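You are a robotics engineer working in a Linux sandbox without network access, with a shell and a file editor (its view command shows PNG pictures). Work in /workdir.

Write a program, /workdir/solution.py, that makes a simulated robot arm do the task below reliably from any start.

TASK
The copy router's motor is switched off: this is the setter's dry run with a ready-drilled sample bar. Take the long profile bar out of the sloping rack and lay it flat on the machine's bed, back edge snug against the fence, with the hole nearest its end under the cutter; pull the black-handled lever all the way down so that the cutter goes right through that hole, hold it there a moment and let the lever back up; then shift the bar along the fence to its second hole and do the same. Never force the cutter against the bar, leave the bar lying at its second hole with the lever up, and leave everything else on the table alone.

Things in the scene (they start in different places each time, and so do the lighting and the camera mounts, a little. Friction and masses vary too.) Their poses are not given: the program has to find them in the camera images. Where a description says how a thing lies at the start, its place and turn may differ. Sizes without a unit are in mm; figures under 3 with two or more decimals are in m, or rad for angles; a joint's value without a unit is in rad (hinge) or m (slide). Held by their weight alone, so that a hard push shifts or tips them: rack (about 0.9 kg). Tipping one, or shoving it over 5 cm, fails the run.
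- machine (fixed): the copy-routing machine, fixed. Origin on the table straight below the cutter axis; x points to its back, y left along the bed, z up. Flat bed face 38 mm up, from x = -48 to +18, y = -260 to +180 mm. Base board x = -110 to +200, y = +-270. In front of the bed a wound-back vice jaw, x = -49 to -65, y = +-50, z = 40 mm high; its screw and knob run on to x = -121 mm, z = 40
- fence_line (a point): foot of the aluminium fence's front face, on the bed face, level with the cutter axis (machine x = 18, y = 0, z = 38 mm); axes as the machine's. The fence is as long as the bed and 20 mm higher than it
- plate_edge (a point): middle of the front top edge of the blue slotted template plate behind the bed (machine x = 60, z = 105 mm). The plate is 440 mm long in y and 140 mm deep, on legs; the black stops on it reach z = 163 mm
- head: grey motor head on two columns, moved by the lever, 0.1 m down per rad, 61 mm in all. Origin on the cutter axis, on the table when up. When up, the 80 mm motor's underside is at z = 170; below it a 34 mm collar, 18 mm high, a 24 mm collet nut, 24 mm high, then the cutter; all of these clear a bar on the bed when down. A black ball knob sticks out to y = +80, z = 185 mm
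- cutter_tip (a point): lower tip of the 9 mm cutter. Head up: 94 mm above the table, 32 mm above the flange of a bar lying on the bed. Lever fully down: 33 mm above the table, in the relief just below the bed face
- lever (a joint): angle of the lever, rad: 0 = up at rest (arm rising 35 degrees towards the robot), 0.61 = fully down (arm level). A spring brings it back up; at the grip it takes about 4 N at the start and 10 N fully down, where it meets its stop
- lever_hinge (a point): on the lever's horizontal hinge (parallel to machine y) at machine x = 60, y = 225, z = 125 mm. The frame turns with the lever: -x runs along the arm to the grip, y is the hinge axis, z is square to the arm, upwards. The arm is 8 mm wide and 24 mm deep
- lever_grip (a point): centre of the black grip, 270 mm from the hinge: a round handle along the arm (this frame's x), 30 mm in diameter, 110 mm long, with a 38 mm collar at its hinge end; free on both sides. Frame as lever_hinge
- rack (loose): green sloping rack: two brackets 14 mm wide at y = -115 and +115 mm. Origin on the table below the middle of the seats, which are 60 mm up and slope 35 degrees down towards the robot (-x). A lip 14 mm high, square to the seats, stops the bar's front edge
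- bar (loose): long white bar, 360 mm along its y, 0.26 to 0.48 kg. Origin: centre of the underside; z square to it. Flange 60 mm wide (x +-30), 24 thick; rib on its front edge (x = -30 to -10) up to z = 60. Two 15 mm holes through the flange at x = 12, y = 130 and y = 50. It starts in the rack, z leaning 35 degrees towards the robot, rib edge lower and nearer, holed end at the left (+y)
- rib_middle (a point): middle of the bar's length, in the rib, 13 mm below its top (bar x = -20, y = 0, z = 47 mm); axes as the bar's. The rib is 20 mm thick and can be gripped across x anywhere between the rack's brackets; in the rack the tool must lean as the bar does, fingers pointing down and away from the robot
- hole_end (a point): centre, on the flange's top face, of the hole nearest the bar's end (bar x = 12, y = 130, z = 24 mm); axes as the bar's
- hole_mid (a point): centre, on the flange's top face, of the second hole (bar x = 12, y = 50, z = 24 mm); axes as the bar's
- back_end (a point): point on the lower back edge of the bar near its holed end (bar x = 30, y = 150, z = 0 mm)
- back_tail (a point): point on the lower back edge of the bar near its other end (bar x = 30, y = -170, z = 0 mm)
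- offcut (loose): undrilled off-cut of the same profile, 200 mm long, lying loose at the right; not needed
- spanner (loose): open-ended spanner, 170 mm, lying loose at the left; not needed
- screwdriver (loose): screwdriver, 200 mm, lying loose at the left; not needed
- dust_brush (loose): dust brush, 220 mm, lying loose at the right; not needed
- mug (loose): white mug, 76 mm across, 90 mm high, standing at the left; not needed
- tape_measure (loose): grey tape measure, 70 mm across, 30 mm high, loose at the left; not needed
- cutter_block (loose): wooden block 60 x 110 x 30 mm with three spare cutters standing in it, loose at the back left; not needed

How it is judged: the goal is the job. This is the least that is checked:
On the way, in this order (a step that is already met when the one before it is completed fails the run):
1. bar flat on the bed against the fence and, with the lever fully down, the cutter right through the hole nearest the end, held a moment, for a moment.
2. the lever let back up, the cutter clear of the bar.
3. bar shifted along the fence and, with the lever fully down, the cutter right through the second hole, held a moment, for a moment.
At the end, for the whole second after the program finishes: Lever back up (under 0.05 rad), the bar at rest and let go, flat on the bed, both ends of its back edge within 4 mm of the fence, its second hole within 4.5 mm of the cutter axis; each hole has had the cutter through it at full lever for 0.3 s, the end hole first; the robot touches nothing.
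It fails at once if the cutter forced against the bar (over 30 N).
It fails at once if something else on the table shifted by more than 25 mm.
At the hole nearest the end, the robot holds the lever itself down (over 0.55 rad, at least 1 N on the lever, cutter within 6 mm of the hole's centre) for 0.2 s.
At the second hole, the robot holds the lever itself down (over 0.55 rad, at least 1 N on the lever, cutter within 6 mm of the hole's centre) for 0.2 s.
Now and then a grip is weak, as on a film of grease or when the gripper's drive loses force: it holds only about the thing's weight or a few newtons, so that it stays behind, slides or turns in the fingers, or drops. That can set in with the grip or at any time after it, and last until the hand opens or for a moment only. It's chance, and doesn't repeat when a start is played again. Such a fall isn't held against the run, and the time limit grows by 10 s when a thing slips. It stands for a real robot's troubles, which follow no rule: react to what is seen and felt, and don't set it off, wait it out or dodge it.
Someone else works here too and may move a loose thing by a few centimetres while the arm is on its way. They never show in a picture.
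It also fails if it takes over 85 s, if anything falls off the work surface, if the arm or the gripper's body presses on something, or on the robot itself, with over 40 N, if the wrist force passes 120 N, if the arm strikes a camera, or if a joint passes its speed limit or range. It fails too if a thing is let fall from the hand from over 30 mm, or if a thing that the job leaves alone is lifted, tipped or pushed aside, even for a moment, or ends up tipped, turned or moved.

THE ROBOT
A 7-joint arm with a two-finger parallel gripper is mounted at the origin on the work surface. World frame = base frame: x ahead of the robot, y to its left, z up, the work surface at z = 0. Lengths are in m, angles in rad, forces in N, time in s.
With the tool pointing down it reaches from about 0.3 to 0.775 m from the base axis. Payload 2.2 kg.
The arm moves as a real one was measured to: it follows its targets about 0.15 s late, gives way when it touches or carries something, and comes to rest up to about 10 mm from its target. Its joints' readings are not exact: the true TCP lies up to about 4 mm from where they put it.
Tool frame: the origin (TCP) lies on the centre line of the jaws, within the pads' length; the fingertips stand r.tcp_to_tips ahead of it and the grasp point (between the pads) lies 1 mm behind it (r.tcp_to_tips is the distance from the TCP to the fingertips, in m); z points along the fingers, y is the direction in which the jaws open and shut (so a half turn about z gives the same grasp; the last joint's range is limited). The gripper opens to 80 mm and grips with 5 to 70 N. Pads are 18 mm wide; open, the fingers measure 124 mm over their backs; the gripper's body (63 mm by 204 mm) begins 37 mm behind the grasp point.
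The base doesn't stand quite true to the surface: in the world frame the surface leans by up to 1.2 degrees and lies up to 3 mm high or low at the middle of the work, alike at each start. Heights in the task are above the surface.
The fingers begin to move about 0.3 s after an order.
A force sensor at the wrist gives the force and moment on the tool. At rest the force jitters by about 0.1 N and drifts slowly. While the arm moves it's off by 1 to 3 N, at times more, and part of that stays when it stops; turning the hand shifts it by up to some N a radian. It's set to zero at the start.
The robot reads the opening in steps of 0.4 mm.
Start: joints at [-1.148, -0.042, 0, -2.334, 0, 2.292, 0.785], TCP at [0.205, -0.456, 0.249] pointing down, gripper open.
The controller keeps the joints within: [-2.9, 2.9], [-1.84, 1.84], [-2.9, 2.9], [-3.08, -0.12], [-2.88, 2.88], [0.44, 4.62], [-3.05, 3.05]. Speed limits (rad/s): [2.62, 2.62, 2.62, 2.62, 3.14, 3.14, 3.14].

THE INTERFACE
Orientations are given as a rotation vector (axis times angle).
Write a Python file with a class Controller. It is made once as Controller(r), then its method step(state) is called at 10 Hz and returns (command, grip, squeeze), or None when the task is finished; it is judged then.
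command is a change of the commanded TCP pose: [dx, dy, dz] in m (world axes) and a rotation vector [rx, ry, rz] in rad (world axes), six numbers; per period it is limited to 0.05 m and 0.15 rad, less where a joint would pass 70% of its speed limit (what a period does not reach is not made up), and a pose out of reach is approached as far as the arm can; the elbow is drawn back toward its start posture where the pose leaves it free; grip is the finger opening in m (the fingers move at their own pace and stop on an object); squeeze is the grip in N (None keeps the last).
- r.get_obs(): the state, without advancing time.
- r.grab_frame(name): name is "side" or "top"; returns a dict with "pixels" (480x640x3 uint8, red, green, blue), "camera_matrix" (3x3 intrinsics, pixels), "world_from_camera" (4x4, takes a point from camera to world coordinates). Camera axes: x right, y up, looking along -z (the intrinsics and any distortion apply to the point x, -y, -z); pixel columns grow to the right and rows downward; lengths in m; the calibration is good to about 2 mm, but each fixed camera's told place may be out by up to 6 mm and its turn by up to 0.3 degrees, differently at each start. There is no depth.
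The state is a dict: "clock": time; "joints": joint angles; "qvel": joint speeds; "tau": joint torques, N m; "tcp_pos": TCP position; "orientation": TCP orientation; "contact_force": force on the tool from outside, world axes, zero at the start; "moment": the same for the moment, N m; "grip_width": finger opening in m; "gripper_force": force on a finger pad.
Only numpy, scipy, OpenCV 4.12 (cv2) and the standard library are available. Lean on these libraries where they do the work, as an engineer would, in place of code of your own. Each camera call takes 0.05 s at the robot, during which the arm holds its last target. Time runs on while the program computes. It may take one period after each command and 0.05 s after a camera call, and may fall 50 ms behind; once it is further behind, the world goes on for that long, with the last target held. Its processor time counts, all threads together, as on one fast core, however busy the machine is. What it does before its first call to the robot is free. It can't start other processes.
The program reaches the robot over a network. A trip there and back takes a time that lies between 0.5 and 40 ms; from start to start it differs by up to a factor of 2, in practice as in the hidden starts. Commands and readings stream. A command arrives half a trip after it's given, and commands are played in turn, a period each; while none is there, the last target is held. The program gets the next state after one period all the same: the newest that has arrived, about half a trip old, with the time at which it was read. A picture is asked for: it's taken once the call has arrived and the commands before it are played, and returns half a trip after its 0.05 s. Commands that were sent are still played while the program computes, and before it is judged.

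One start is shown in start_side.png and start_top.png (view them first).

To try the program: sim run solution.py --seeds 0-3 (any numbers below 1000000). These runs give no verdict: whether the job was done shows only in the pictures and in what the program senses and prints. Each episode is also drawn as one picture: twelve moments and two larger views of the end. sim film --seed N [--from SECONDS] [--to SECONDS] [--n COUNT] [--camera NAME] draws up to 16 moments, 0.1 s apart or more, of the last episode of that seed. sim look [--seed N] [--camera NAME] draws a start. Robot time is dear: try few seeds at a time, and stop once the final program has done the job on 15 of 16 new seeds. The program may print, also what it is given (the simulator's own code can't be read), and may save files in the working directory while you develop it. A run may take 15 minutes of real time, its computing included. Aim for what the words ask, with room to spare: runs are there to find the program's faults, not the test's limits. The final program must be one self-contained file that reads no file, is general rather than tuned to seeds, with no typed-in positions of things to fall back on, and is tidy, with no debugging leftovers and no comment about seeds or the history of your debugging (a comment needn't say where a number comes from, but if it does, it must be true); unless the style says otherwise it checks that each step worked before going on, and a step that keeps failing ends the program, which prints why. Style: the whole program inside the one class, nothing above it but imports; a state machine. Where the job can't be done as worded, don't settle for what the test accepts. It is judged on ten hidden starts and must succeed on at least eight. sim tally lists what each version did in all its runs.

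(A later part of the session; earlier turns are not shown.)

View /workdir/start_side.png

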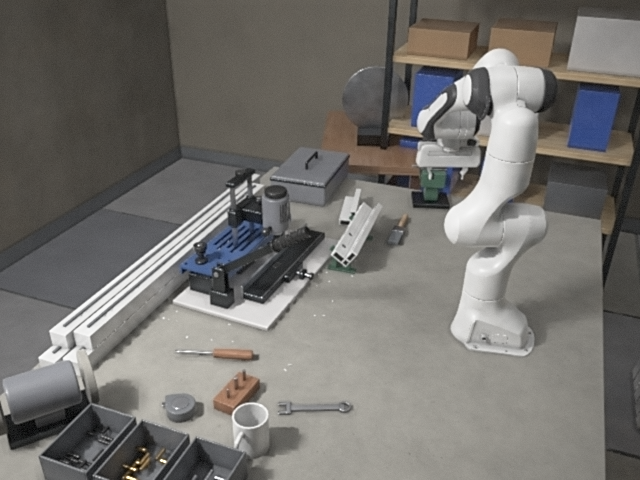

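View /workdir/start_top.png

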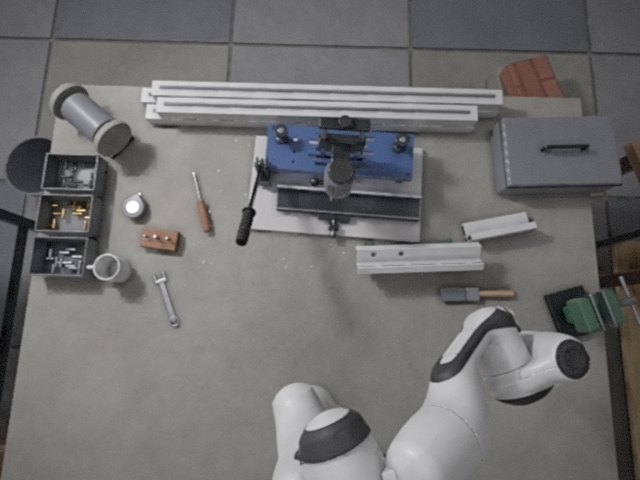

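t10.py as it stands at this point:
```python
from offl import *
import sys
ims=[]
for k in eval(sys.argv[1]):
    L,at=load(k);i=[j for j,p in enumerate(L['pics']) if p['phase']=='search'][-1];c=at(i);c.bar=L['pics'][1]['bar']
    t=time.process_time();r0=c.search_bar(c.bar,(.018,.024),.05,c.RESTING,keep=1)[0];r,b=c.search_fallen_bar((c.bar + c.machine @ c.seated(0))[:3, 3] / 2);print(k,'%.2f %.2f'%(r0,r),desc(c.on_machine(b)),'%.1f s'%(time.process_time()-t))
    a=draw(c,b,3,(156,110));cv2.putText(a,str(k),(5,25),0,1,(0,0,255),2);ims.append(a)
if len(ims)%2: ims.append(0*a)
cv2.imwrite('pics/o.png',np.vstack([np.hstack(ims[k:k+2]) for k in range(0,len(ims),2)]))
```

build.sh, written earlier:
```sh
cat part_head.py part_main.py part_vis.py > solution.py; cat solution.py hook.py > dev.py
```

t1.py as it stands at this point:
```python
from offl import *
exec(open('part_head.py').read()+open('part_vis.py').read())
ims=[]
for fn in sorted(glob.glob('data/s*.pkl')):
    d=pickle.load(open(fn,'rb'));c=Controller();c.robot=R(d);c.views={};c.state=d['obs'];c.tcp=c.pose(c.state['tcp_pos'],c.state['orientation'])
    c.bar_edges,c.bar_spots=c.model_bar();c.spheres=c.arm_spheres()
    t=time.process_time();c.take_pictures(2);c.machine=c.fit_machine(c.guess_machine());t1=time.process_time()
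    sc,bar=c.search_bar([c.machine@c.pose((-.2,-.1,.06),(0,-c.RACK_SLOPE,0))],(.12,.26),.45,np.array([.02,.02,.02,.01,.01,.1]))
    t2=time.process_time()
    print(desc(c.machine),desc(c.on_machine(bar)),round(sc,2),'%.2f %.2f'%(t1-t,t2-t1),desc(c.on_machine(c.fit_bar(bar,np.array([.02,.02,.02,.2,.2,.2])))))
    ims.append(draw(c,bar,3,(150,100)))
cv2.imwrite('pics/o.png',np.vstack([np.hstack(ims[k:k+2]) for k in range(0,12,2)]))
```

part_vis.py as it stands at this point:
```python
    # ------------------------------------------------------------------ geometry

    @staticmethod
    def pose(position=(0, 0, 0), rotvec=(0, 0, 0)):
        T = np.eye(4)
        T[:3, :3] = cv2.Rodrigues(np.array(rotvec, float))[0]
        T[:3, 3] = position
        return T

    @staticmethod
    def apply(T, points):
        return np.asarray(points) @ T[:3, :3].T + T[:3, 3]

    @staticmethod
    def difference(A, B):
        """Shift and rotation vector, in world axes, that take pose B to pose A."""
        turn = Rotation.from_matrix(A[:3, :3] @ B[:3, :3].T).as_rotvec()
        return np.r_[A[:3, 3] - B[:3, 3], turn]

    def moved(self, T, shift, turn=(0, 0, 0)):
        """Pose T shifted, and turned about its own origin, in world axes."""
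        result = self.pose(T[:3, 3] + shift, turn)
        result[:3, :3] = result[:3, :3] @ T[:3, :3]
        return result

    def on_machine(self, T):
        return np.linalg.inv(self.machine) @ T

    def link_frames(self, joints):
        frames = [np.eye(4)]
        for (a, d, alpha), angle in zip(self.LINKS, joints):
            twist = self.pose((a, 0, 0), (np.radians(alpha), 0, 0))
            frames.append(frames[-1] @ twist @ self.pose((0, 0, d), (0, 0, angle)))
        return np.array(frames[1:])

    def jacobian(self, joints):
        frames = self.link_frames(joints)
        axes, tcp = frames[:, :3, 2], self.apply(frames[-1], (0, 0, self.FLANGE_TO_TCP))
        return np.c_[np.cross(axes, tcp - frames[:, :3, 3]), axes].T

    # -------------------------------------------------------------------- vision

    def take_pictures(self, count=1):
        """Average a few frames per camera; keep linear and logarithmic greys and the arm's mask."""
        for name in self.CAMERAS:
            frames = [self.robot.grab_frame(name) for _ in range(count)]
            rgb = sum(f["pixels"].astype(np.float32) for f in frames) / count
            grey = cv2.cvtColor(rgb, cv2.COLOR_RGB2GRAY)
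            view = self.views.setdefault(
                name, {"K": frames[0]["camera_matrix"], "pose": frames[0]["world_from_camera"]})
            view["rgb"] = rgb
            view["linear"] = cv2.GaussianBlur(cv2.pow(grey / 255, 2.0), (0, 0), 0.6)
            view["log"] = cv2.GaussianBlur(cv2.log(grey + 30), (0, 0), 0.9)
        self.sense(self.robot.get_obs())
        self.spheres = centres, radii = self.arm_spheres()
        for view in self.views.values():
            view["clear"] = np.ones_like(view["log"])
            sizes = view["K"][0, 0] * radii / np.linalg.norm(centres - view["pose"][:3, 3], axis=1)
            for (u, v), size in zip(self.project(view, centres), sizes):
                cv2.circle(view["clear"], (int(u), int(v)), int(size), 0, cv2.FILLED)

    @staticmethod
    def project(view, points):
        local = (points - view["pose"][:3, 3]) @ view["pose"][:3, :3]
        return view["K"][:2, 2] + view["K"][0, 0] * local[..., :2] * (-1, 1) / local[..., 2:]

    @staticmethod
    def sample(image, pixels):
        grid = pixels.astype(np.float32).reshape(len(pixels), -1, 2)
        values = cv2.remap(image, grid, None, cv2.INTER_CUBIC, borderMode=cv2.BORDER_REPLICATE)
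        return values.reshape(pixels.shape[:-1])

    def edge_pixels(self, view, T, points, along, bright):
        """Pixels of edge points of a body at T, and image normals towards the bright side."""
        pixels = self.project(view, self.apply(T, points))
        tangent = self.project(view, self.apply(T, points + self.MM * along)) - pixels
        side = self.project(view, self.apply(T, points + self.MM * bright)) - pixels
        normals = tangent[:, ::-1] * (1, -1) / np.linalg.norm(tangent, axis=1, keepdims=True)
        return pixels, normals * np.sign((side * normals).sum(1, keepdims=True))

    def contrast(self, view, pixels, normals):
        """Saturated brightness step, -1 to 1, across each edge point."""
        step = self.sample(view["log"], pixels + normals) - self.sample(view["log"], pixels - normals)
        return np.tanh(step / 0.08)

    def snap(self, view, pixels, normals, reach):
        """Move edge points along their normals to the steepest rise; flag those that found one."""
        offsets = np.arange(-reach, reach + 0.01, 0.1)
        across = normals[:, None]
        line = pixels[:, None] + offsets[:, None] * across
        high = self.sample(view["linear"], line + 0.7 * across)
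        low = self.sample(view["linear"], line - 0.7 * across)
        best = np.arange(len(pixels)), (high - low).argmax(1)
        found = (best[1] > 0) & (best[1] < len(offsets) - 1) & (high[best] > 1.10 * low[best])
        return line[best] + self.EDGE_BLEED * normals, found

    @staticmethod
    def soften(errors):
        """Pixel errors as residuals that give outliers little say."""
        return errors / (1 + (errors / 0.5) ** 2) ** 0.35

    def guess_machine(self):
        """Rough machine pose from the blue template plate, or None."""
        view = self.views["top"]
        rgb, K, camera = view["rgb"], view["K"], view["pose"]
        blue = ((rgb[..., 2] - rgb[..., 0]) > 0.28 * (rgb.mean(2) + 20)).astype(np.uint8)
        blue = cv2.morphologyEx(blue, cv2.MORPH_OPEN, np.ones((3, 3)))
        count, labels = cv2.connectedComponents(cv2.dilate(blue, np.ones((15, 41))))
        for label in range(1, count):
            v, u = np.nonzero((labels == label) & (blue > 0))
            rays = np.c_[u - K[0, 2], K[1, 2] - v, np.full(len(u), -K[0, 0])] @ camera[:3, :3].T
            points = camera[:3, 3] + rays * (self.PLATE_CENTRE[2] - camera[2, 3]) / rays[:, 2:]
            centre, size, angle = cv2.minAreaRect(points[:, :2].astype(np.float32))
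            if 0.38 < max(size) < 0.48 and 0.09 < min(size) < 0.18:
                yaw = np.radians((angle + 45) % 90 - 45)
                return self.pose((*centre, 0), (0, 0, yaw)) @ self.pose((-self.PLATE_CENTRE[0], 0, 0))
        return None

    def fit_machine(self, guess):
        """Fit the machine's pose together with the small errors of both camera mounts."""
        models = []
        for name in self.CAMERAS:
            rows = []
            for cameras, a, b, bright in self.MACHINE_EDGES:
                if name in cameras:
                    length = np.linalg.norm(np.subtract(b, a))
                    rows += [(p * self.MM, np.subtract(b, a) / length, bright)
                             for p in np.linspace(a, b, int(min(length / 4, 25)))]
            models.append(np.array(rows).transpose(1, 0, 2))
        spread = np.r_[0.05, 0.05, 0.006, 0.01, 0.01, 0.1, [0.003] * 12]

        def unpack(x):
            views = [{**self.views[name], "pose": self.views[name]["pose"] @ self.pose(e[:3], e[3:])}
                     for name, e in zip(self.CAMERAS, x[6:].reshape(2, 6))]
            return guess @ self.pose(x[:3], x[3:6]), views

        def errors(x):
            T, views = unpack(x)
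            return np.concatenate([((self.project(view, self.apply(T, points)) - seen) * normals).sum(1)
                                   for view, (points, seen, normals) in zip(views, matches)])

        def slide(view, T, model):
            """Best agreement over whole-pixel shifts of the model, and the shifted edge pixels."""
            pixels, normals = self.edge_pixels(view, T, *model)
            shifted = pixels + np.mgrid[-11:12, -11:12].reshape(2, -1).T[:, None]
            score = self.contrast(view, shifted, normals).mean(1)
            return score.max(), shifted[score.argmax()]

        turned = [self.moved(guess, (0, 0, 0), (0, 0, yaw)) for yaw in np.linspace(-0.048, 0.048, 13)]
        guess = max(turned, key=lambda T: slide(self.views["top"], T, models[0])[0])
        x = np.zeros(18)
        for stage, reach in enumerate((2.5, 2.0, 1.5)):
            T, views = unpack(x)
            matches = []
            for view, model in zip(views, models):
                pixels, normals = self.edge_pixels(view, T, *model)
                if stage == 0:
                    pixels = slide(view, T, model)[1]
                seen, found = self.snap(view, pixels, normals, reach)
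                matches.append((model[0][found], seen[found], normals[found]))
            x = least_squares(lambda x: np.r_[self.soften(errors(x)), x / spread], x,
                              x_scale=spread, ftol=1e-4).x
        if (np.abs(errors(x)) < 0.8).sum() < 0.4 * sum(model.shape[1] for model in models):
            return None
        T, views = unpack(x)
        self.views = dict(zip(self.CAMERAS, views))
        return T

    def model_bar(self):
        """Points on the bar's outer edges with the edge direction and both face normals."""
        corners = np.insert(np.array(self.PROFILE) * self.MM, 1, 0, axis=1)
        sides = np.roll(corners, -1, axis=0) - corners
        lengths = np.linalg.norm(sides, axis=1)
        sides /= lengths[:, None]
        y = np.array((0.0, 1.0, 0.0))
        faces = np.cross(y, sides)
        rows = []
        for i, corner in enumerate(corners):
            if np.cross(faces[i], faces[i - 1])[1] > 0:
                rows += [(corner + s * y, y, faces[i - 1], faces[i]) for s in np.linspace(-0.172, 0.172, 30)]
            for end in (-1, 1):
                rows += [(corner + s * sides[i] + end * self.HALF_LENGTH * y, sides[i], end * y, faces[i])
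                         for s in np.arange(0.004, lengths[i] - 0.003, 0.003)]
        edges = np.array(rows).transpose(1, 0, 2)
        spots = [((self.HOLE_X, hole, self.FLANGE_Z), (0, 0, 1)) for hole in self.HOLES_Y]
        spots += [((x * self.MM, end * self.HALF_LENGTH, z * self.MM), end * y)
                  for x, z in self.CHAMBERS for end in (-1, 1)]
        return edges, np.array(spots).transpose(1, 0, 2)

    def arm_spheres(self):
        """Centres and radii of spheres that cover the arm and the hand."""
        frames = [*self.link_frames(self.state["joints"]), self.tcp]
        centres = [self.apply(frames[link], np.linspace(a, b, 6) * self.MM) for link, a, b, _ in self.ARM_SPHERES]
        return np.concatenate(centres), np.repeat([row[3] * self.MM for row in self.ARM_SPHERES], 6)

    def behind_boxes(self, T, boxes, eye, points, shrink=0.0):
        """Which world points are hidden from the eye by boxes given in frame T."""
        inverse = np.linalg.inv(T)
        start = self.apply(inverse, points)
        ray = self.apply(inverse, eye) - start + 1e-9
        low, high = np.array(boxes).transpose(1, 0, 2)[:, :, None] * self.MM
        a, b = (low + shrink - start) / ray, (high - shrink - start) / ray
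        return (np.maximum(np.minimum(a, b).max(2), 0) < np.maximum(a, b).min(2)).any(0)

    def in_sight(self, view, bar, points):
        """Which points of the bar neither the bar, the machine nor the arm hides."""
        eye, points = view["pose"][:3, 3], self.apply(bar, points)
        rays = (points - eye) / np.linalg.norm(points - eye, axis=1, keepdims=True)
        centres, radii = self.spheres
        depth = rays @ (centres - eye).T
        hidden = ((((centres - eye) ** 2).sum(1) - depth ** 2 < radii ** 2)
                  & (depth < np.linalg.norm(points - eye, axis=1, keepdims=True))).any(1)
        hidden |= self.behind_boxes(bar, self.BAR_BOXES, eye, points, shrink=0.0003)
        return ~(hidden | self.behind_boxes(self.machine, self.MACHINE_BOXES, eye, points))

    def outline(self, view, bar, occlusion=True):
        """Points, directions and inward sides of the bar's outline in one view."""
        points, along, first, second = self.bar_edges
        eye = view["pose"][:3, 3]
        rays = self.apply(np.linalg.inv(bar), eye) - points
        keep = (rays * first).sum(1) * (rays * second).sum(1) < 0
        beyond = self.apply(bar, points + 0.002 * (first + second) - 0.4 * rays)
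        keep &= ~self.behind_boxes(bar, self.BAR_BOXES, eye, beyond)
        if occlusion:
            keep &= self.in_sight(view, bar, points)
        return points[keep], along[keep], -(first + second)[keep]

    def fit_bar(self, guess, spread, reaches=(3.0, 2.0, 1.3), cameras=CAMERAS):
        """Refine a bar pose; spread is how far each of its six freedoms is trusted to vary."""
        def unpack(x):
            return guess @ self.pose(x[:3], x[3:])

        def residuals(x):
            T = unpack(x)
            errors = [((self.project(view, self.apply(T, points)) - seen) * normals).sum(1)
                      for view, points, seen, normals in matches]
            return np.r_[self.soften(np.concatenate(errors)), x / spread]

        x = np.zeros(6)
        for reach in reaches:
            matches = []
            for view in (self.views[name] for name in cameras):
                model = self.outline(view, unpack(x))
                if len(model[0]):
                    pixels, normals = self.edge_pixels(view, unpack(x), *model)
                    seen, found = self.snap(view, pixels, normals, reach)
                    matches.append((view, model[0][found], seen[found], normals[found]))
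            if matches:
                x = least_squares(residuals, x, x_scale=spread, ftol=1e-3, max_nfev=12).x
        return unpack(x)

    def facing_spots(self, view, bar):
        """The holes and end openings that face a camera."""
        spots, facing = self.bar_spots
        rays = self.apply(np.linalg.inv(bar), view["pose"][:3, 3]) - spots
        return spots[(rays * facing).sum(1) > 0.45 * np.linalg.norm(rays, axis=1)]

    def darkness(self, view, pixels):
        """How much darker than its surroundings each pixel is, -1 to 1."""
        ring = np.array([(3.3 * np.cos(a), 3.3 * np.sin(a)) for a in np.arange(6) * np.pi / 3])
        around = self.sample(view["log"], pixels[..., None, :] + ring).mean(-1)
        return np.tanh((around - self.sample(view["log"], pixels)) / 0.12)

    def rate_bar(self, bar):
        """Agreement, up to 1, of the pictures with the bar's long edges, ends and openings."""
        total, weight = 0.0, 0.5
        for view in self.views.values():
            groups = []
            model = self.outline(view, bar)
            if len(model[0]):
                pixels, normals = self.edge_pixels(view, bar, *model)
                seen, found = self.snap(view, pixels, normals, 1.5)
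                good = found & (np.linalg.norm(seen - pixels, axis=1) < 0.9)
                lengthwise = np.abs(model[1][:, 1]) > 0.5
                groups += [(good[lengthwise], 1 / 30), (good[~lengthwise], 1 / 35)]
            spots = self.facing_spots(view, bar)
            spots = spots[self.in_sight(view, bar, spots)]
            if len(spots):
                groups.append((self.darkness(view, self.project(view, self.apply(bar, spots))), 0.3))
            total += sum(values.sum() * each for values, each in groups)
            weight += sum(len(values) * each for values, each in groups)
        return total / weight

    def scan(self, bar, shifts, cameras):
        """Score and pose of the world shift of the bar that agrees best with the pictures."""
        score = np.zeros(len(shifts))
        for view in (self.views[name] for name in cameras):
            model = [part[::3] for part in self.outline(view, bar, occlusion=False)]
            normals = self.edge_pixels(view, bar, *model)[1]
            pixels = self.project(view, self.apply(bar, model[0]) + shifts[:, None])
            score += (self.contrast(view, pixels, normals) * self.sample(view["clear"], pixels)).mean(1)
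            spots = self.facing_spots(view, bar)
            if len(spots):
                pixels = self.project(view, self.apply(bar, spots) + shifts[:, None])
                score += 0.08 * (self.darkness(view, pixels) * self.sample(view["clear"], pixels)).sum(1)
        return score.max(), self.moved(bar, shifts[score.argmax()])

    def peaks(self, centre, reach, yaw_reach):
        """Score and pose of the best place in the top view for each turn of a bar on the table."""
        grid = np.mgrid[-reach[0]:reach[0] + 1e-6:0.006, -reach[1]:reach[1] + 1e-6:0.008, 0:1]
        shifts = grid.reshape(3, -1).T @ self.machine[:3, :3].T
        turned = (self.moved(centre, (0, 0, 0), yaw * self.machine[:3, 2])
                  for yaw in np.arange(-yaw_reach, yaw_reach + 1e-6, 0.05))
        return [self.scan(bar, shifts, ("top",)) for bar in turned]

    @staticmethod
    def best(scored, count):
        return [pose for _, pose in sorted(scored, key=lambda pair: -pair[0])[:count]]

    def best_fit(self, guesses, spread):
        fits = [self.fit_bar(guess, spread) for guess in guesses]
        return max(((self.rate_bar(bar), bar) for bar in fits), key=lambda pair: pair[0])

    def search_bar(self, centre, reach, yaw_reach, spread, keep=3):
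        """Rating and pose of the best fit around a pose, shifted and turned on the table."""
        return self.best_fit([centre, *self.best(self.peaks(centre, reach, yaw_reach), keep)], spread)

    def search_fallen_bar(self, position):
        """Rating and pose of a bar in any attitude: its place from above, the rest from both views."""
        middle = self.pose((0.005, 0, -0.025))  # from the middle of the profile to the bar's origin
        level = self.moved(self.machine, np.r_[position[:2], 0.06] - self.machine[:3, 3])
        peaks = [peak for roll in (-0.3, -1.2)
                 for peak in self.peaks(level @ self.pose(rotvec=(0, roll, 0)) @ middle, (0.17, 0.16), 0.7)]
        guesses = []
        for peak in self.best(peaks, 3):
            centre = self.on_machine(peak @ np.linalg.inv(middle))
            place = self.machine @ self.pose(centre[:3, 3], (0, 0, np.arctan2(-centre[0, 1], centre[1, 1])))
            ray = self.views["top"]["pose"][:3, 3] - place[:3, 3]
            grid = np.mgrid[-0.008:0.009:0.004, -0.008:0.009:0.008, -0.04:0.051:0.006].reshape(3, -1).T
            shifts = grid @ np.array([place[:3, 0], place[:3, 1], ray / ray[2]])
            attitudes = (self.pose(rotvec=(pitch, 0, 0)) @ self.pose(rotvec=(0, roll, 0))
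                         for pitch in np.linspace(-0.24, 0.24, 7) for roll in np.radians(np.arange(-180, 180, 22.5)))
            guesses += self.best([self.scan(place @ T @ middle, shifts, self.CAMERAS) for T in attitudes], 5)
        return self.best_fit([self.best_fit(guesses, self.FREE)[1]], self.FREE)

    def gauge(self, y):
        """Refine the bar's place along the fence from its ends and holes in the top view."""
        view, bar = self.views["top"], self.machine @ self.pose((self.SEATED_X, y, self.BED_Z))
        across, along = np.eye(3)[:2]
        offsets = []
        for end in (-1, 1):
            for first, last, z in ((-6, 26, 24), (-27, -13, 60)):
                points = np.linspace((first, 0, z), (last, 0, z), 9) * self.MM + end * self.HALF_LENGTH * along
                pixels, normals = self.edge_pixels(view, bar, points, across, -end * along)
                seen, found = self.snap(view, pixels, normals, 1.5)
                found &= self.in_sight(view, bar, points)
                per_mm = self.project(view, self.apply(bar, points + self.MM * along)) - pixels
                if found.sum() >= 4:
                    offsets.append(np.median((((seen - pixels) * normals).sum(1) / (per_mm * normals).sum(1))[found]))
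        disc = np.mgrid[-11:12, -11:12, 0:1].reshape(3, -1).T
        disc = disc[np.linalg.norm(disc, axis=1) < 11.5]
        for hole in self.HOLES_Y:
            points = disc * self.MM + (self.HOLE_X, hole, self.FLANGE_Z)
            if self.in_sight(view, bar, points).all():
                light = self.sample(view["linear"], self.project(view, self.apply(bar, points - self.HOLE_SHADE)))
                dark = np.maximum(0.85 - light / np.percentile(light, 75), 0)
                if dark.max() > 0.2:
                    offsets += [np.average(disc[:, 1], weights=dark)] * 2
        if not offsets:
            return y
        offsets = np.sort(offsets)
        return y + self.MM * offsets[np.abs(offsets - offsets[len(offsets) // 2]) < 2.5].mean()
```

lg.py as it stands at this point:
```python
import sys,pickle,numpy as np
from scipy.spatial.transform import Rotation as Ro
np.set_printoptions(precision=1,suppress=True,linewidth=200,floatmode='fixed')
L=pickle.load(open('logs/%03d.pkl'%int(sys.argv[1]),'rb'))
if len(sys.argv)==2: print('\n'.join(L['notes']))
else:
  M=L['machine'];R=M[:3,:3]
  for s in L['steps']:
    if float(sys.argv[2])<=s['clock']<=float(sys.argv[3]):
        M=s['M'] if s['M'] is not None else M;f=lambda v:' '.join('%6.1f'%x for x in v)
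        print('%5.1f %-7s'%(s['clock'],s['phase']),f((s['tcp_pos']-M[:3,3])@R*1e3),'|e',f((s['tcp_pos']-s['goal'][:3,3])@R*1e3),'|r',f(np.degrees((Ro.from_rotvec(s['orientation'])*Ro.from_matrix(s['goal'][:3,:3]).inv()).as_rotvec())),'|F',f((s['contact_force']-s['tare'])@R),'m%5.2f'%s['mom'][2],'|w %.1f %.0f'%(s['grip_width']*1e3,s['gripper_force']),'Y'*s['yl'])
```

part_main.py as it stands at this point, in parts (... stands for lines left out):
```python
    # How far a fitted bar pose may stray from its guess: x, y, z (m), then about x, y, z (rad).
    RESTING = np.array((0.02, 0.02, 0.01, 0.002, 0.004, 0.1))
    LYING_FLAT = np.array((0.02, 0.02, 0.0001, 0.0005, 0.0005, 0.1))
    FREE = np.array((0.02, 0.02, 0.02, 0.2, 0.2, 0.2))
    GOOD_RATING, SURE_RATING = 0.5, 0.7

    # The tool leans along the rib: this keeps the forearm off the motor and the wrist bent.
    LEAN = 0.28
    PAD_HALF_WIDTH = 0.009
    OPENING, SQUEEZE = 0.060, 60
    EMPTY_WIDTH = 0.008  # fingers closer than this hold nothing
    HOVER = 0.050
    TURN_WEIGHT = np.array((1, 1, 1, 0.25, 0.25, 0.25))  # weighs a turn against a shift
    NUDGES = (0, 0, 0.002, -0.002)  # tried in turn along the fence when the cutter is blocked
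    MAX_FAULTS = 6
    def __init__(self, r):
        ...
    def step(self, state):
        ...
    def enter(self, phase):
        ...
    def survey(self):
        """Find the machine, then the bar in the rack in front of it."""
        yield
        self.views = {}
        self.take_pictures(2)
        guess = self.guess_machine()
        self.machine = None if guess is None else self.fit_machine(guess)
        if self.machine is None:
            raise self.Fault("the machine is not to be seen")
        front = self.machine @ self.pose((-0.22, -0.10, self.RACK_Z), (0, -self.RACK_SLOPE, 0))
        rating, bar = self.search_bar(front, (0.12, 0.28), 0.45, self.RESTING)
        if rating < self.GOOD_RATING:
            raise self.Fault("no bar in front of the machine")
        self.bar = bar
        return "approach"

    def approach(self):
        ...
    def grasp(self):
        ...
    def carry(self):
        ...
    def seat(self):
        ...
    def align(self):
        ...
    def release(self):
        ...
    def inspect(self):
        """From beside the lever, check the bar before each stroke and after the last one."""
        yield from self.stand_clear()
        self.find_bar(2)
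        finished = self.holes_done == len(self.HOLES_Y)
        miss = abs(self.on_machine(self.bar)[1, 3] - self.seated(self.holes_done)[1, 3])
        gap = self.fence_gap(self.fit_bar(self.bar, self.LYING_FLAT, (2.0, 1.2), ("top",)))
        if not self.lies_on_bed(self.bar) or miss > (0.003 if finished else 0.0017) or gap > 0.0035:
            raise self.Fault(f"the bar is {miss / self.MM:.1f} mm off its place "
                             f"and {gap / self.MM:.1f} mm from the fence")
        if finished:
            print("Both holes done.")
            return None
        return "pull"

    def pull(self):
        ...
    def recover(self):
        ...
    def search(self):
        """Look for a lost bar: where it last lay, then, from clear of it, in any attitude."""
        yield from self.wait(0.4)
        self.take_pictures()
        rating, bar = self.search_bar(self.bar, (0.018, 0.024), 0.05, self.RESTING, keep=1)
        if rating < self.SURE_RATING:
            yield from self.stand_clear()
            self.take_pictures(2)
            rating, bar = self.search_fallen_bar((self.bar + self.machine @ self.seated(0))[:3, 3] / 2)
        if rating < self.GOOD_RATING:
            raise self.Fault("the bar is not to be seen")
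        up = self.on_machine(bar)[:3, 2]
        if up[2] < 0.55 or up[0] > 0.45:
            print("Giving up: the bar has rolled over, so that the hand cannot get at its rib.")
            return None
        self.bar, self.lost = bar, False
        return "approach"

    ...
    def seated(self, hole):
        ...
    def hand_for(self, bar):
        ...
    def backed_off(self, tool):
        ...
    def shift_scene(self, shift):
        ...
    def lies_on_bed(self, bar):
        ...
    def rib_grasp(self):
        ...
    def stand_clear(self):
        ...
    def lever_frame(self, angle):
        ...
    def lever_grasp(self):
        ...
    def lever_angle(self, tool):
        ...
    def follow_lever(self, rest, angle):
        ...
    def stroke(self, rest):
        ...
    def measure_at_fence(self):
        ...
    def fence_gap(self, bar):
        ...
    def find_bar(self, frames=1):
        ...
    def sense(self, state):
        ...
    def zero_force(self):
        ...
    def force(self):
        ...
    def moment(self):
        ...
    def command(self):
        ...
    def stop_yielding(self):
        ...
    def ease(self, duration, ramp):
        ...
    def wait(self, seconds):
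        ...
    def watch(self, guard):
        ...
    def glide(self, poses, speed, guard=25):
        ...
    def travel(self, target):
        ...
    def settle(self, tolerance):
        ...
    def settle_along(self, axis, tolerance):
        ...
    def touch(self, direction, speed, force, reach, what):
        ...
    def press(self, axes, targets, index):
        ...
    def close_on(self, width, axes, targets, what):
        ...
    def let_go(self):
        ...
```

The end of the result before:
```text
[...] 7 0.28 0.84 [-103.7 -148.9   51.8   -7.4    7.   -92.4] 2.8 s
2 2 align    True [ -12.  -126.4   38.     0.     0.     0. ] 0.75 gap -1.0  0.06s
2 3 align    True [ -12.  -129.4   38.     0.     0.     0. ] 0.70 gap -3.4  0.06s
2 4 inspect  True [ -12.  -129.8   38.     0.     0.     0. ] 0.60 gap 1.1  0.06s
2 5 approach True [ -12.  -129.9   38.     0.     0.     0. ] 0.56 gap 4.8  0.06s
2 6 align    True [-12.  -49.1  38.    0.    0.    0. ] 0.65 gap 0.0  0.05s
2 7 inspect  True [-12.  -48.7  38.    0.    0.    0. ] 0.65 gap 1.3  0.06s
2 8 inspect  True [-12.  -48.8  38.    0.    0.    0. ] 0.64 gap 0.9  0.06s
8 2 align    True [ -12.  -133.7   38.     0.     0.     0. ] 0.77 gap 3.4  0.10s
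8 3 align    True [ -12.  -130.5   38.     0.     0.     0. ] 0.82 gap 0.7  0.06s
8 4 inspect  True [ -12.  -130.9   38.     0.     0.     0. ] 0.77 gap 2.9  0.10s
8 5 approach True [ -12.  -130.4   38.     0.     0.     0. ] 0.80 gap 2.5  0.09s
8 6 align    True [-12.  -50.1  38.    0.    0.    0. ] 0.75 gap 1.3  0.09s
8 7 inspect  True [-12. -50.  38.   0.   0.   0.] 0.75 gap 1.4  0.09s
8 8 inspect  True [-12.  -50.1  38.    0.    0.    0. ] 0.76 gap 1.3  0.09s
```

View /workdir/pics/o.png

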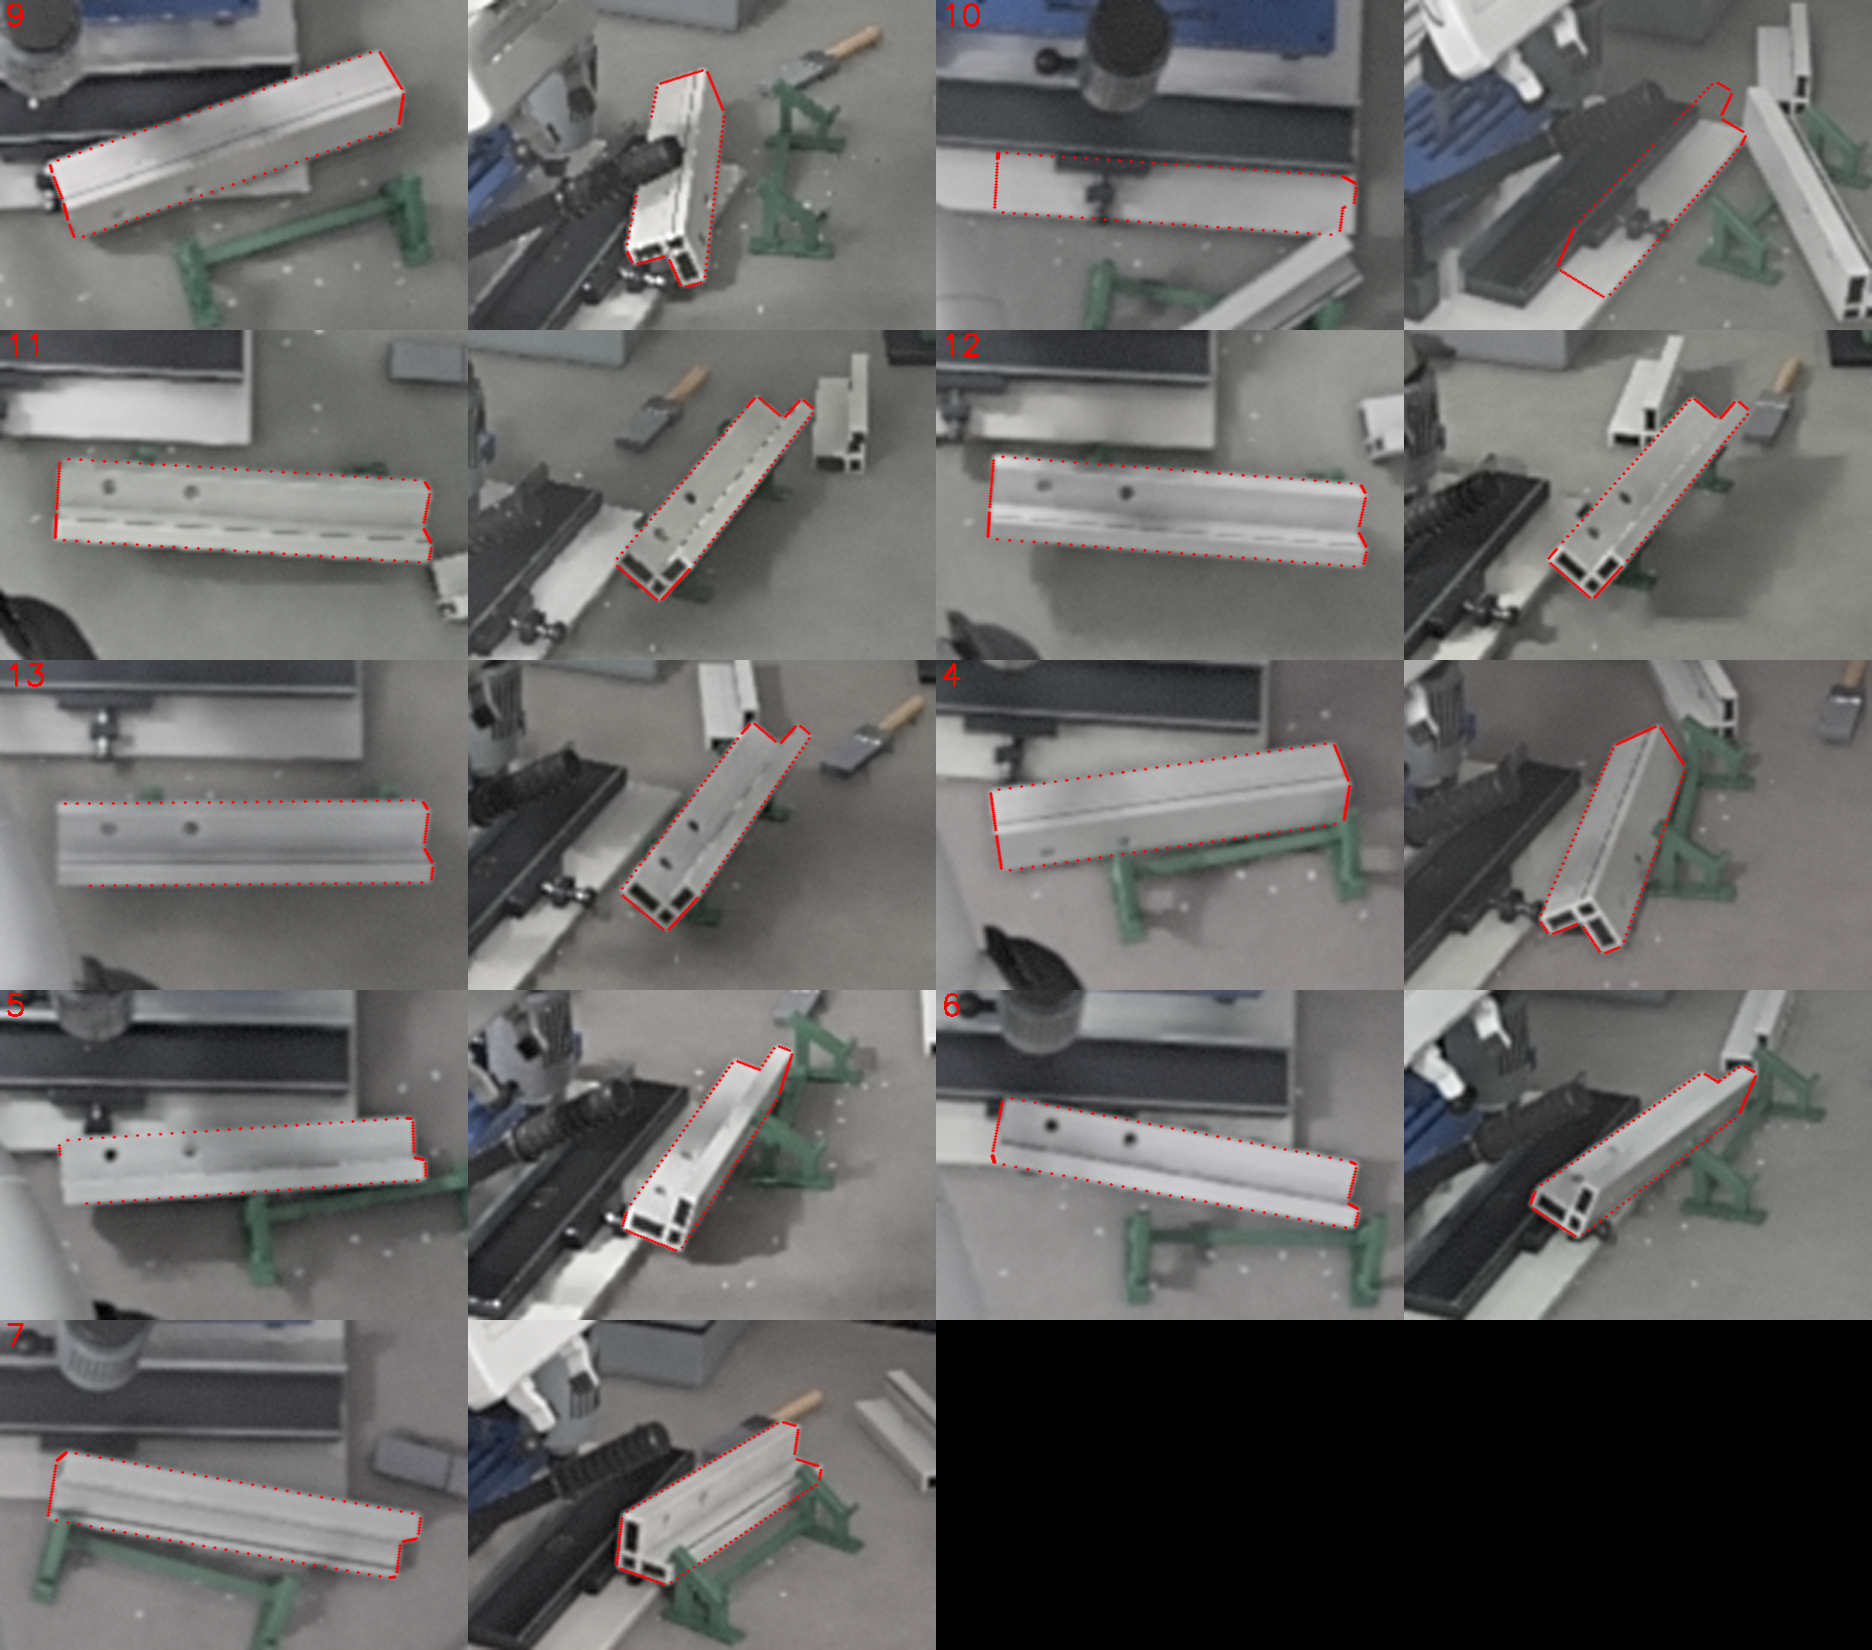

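```bash
cd /workdir; python3 - <<'E'
s=open('part_vis.py').read()
def rep(a,b):
    global s
    assert a in s,a
    s=s.replace(a,b)
rep('''        peaks = [peak for roll in (-0.3, -1.2)
                 for peak in self.peaks(level @ self.pose(rotvec=(0, roll, 0)) @ middle, (0.17, 0.16), 0.7)]
        guesses = []
        for peak in self.best(peaks, 3):
''','''        peaks = []
        for roll in (-0.3, -1.2):
            row = self.peaks(level @ self.pose(rotvec=(0, roll, 0)) @ middle, (0.19, 0.16), 0.8)
            summits = find_peaks([score for score, _ in row], distance=3)[0]
            peaks += self.best([row[i] for i in summits], 2)
        guesses = []
        for peak in peaks:
''')
open('part_vis.py','w').write(s)
s=open('part_head.py').read()
rep("from scipy.spatial","from scipy.signal import find_peaks\nfrom scipy.spatial")
open('part_head.py','w').write(s)
s=open('part_main.py').read()
rep("gap > 0.0035","gap > 0.004")
rep("SURE_RATING = 0.5, 0.7","SURE_RATING = 0.5, 0.62")
rep('''        if rating < self.GOOD_RATING:
            raise self.Fault("the bar is not to be seen")''','''        if rating < self.SURE_RATING:
            raise self.Fault("the bar is not to be seen")''')
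open('part_main.py','w').write(s)
E
sh build.sh; OMP_NUM_THREADS=1 OPENBLAS_NUM_THREADS=1 python3 t10.py 9,10,11,12,13,4,5,6,7
(cat dev.py; echo "WHEN=(0.5,1.7,1.45,1.9)"; cat drop_hook.py) > drop.py; sim run drop.py --seeds 14-17 | grep -v drawn; for i in 14 15 16 17; do python3 lg.py $i | grep -v "rate 0.[0-5]" | awk '/rate/{if(n++>0)next} !/rate/{n=0} 1' | head -42; done
```

```text
9 0.16 0.87 [ -88.5 -192.4   49.5   16.3    0.1  111.6] 4.6 s
10 0.12 0.36 [  76.  -247.6   36.1   -3.6  -11.7  -38.9] 3.8 s
11 0.90 0.91 [-173.2 -252.1   59.3   -1.    -0.7  -33.8] 4.6 s
12 0.93 0.92 [-170.7 -221.    59.8   -1.7   -0.5  -34.4] 3.4 s
13 0.93 0.93 [-193.1 -134.    58.8    1.5   -0.5  -33.6] 2.8 s
4 0.17 0.91 [-156.7 -173.8   36.9   11.8   -0.2  121.6] 3.1 s
5 0.15 0.83 [-118.1 -143.2   25.2    5.7    3.8  -15.7] 2.7 s
6 0.10 0.75 [ -98.4 -143.2   29.7   -6.1    5.9  -20.3] 2.9 s
7 0.28 0.84 [-103.7 -149.    51.7   -7.4    7.   -92.4] 2.6 s
seed 14: ran (79.19 s, 3.62 s of it while the program computed)
  peaks (forces smoothed over 0.04 s; joint_speed as a share of its limit): {'wrist_N': 22.44, 'joint_speed': 0.51}
  printed:
    logs/014.pkl
    drop at 7.9750000000000005
    8.9 s, carry: the bar has slipped out of the hand
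    Both holes done.
seed 15: ran (3.57 s, 0.12 s of it while the program computed)
  peaks (forces smoothed over 0.04 s; joint_speed as a share of its limit): {'wrist_N': 0.07, 'joint_speed': 0.0}
  printed:
    logs/015.pkl
    0.1 s, survey: the machine is not to be seen
    0.4 s, survey: the machine is not to be seen
    0.7 s, survey: the machine is not to be seen
    1.0 s, survey: the machine is not to be seen
    1.3 s, survey: the machine is not to be seen
    1.7 s, survey: the machine is not to be seen
    2.0 s, survey: the machine is not to be seen
    Giving up after 7 failed steps.
seed 16: ran (68.21 s, 1.47 s of it while the program computed)
  peaks (forces smoothed over 0.04 s; joint_speed as a share of its limit): {'wrist_N': 23.96, 'joint_speed': 0.5}
  printed:
    logs/016.pkl
    drop at 7.2417
    Both holes done.
seed 17: ran (17.82 s, 3.11 s of it while the program computed)
  peaks (forces smoothed over 0.04 s; joint_speed as a share of its limit): {'wrist_N': 6.61, 'joint_speed': 0.52}
  printed:
    logs/014.pkl
    drop at 8.275
    9.2 s, carry: the bar has slipped out of the hand
    Giving up: the bar has rolled over, so that the hand cannot get at its rib.
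4 run
0.0 survey: enter
0.3 survey: pic 0
0.3 survey:    rate 0.90  -208.7 -209.5 57.3 2.3 0.3 -35.0
0.3 approach: enter
2.9 approach: pic 1
2.9 approach:    rate 0.94  -208.0 -209.9 54.9 2.2 0.3 -35.0
2.9 grasp: enter
4.6 grasp: shift [-3.3 -0.3  4.9]
6.5 grasp: shift [0.2 0.  0.2]
6.5 carry: enter
8.9 recover: enter
10.4 search: enter
10.9 search: pic 2
13.9 search: pic 3
13.9 search:    rate 0.70  -93.0 -136.7 25.6 3.8 5.0 -1.6
13.9 approach: enter
19.3 approach: pic 4
19.3 approach:    rate 0.78  -91.7 -140.2 23.2 3.7 5.0 -1.7
19.3 grasp: enter
21.4 grasp: shift [-0.  -0.   0.1]
23.1 grasp: shift [-0.1 -0.  -0. ]
23.1 carry: enter
25.8 seat: enter
28.1 seat: shift [ 1.6  0.1 -0.1]
28.1 align: enter
28.2 align: pic 5
28.2 align:    rate 0.81  -10.3 -133.5 33.9 0.5 -0.0 0.0
31.2 align: pic 6
31.2 align:    rate 0.84  -11.0 -130.7 34.3 0.4 -0.0 0.0
31.2 release: enter
32.8 inspect: enter
35.9 inspect: pic 7
35.9 inspect:    rate 0.79  -11.5 -130.8 34.4 0.1 -0.0 -0.0
35.9 pull: enter
42.0 pull: stroke 0.6194960065537453
45.8 approach: enter
49.3 approach: pic 8
49.3 approach:    rate 0.79  -11.6 -130.5 34.2 0.0 -0.0 -0.0
49.3 grasp: enter
51.1 grasp: shift [-0.8 -0.   0. ]
51.1 seat: enter
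52.5 align: enter
0.0 survey: enter
0.3 survey: pic 0
0.3 survey: enter
0.6 survey: pic 1
0.6 survey: enter
0.9 survey: pic 2
0.9 survey: enter
1.2 survey: pic 3
1.2 survey: enter
1.5 survey: pic 4
1.5 survey: enter
1.9 survey: pic 5
1.9 survey: enter
2.2 survey: pic 6
0.0 survey: enter
0.3 survey: pic 0
0.3 survey:    rate 0.91  -187.2 -188.8 56.5 5.1 0.3 -35.0
0.3 approach: enter
3.1 approach: pic 1
3.1 approach:    rate 0.93  -187.0 -189.1 55.5 5.1 0.3 -34.9
3.1 grasp: enter
4.8 grasp: shift [-2.7 -0.2  3.9]
6.7 grasp: shift [0.6 0.  0.4]
6.7 carry: enter
9.7 seat: enter
12.7 seat: shift [ 5.3 -0.1  5.9]
12.7 align: enter
12.8 align: pic 2
12.8 align:    rate 0.79  -11.8 -132.8 39.5 0.9 0.0 0.0
15.7 align: pic 3
15.7 align:    rate 0.77  -13.2 -131.1 40.8 0.3 -0.0 0.0
18.7 align: pic 4
18.7 align:    rate 0.81  -12.1 -129.9 39.6 0.7 -0.0 0.0
18.7 release: enter
20.3 inspect: enter
23.4 inspect: pic 5
23.4 inspect:    rate 0.80  -12.1 -130.2 35.3 0.4 -0.0 -0.0
23.4 pull: enter
29.4 pull: stroke 0.6073113223653888
33.3 approach: enter
36.9 approach: pic 6
36.9 approach:    rate 0.80  -12.3 -130.0 35.1 0.3 -0.0 -0.0
36.9 grasp: enter
38.7 grasp: shift [-5.3  0.1  0.1]
38.7 seat: enter
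39.6 align: enter
42.4 align: pic 7
42.4 align:    rate 0.85  -11.9 -54.5 34.4 0.4 0.0 0.0
45.4 align: pic 8
45.4 align:    rate 0.83  -12.1 -52.3 34.7 0.4 -0.0 0.0
48.3 align: pic 9
48.3 align:    rate 0.83  -11.7 -49.5 34.3 0.4 0.0 0.0
51.2 align: pic 10
51.2 align:    rate 0.84  -11.7 -52.1 34.2 0.4 -0.0 0.0
51.2 release: enter
52.7 inspect: enter
Traceback (most recent call last):
  File "/workdir/lg.py", line 4, in <module>
    L=pickle.load(open('logs/%03d.pkl'%int(sys.argv[1]),'rb'))
                  ~~~~^^^^^^^^^^^^^^^^^^^^^^^^^^^^^^^^^^^^^^^
FileNotFoundError: [Errno 2] No such file or directory: 'logs/017.pkl'
```

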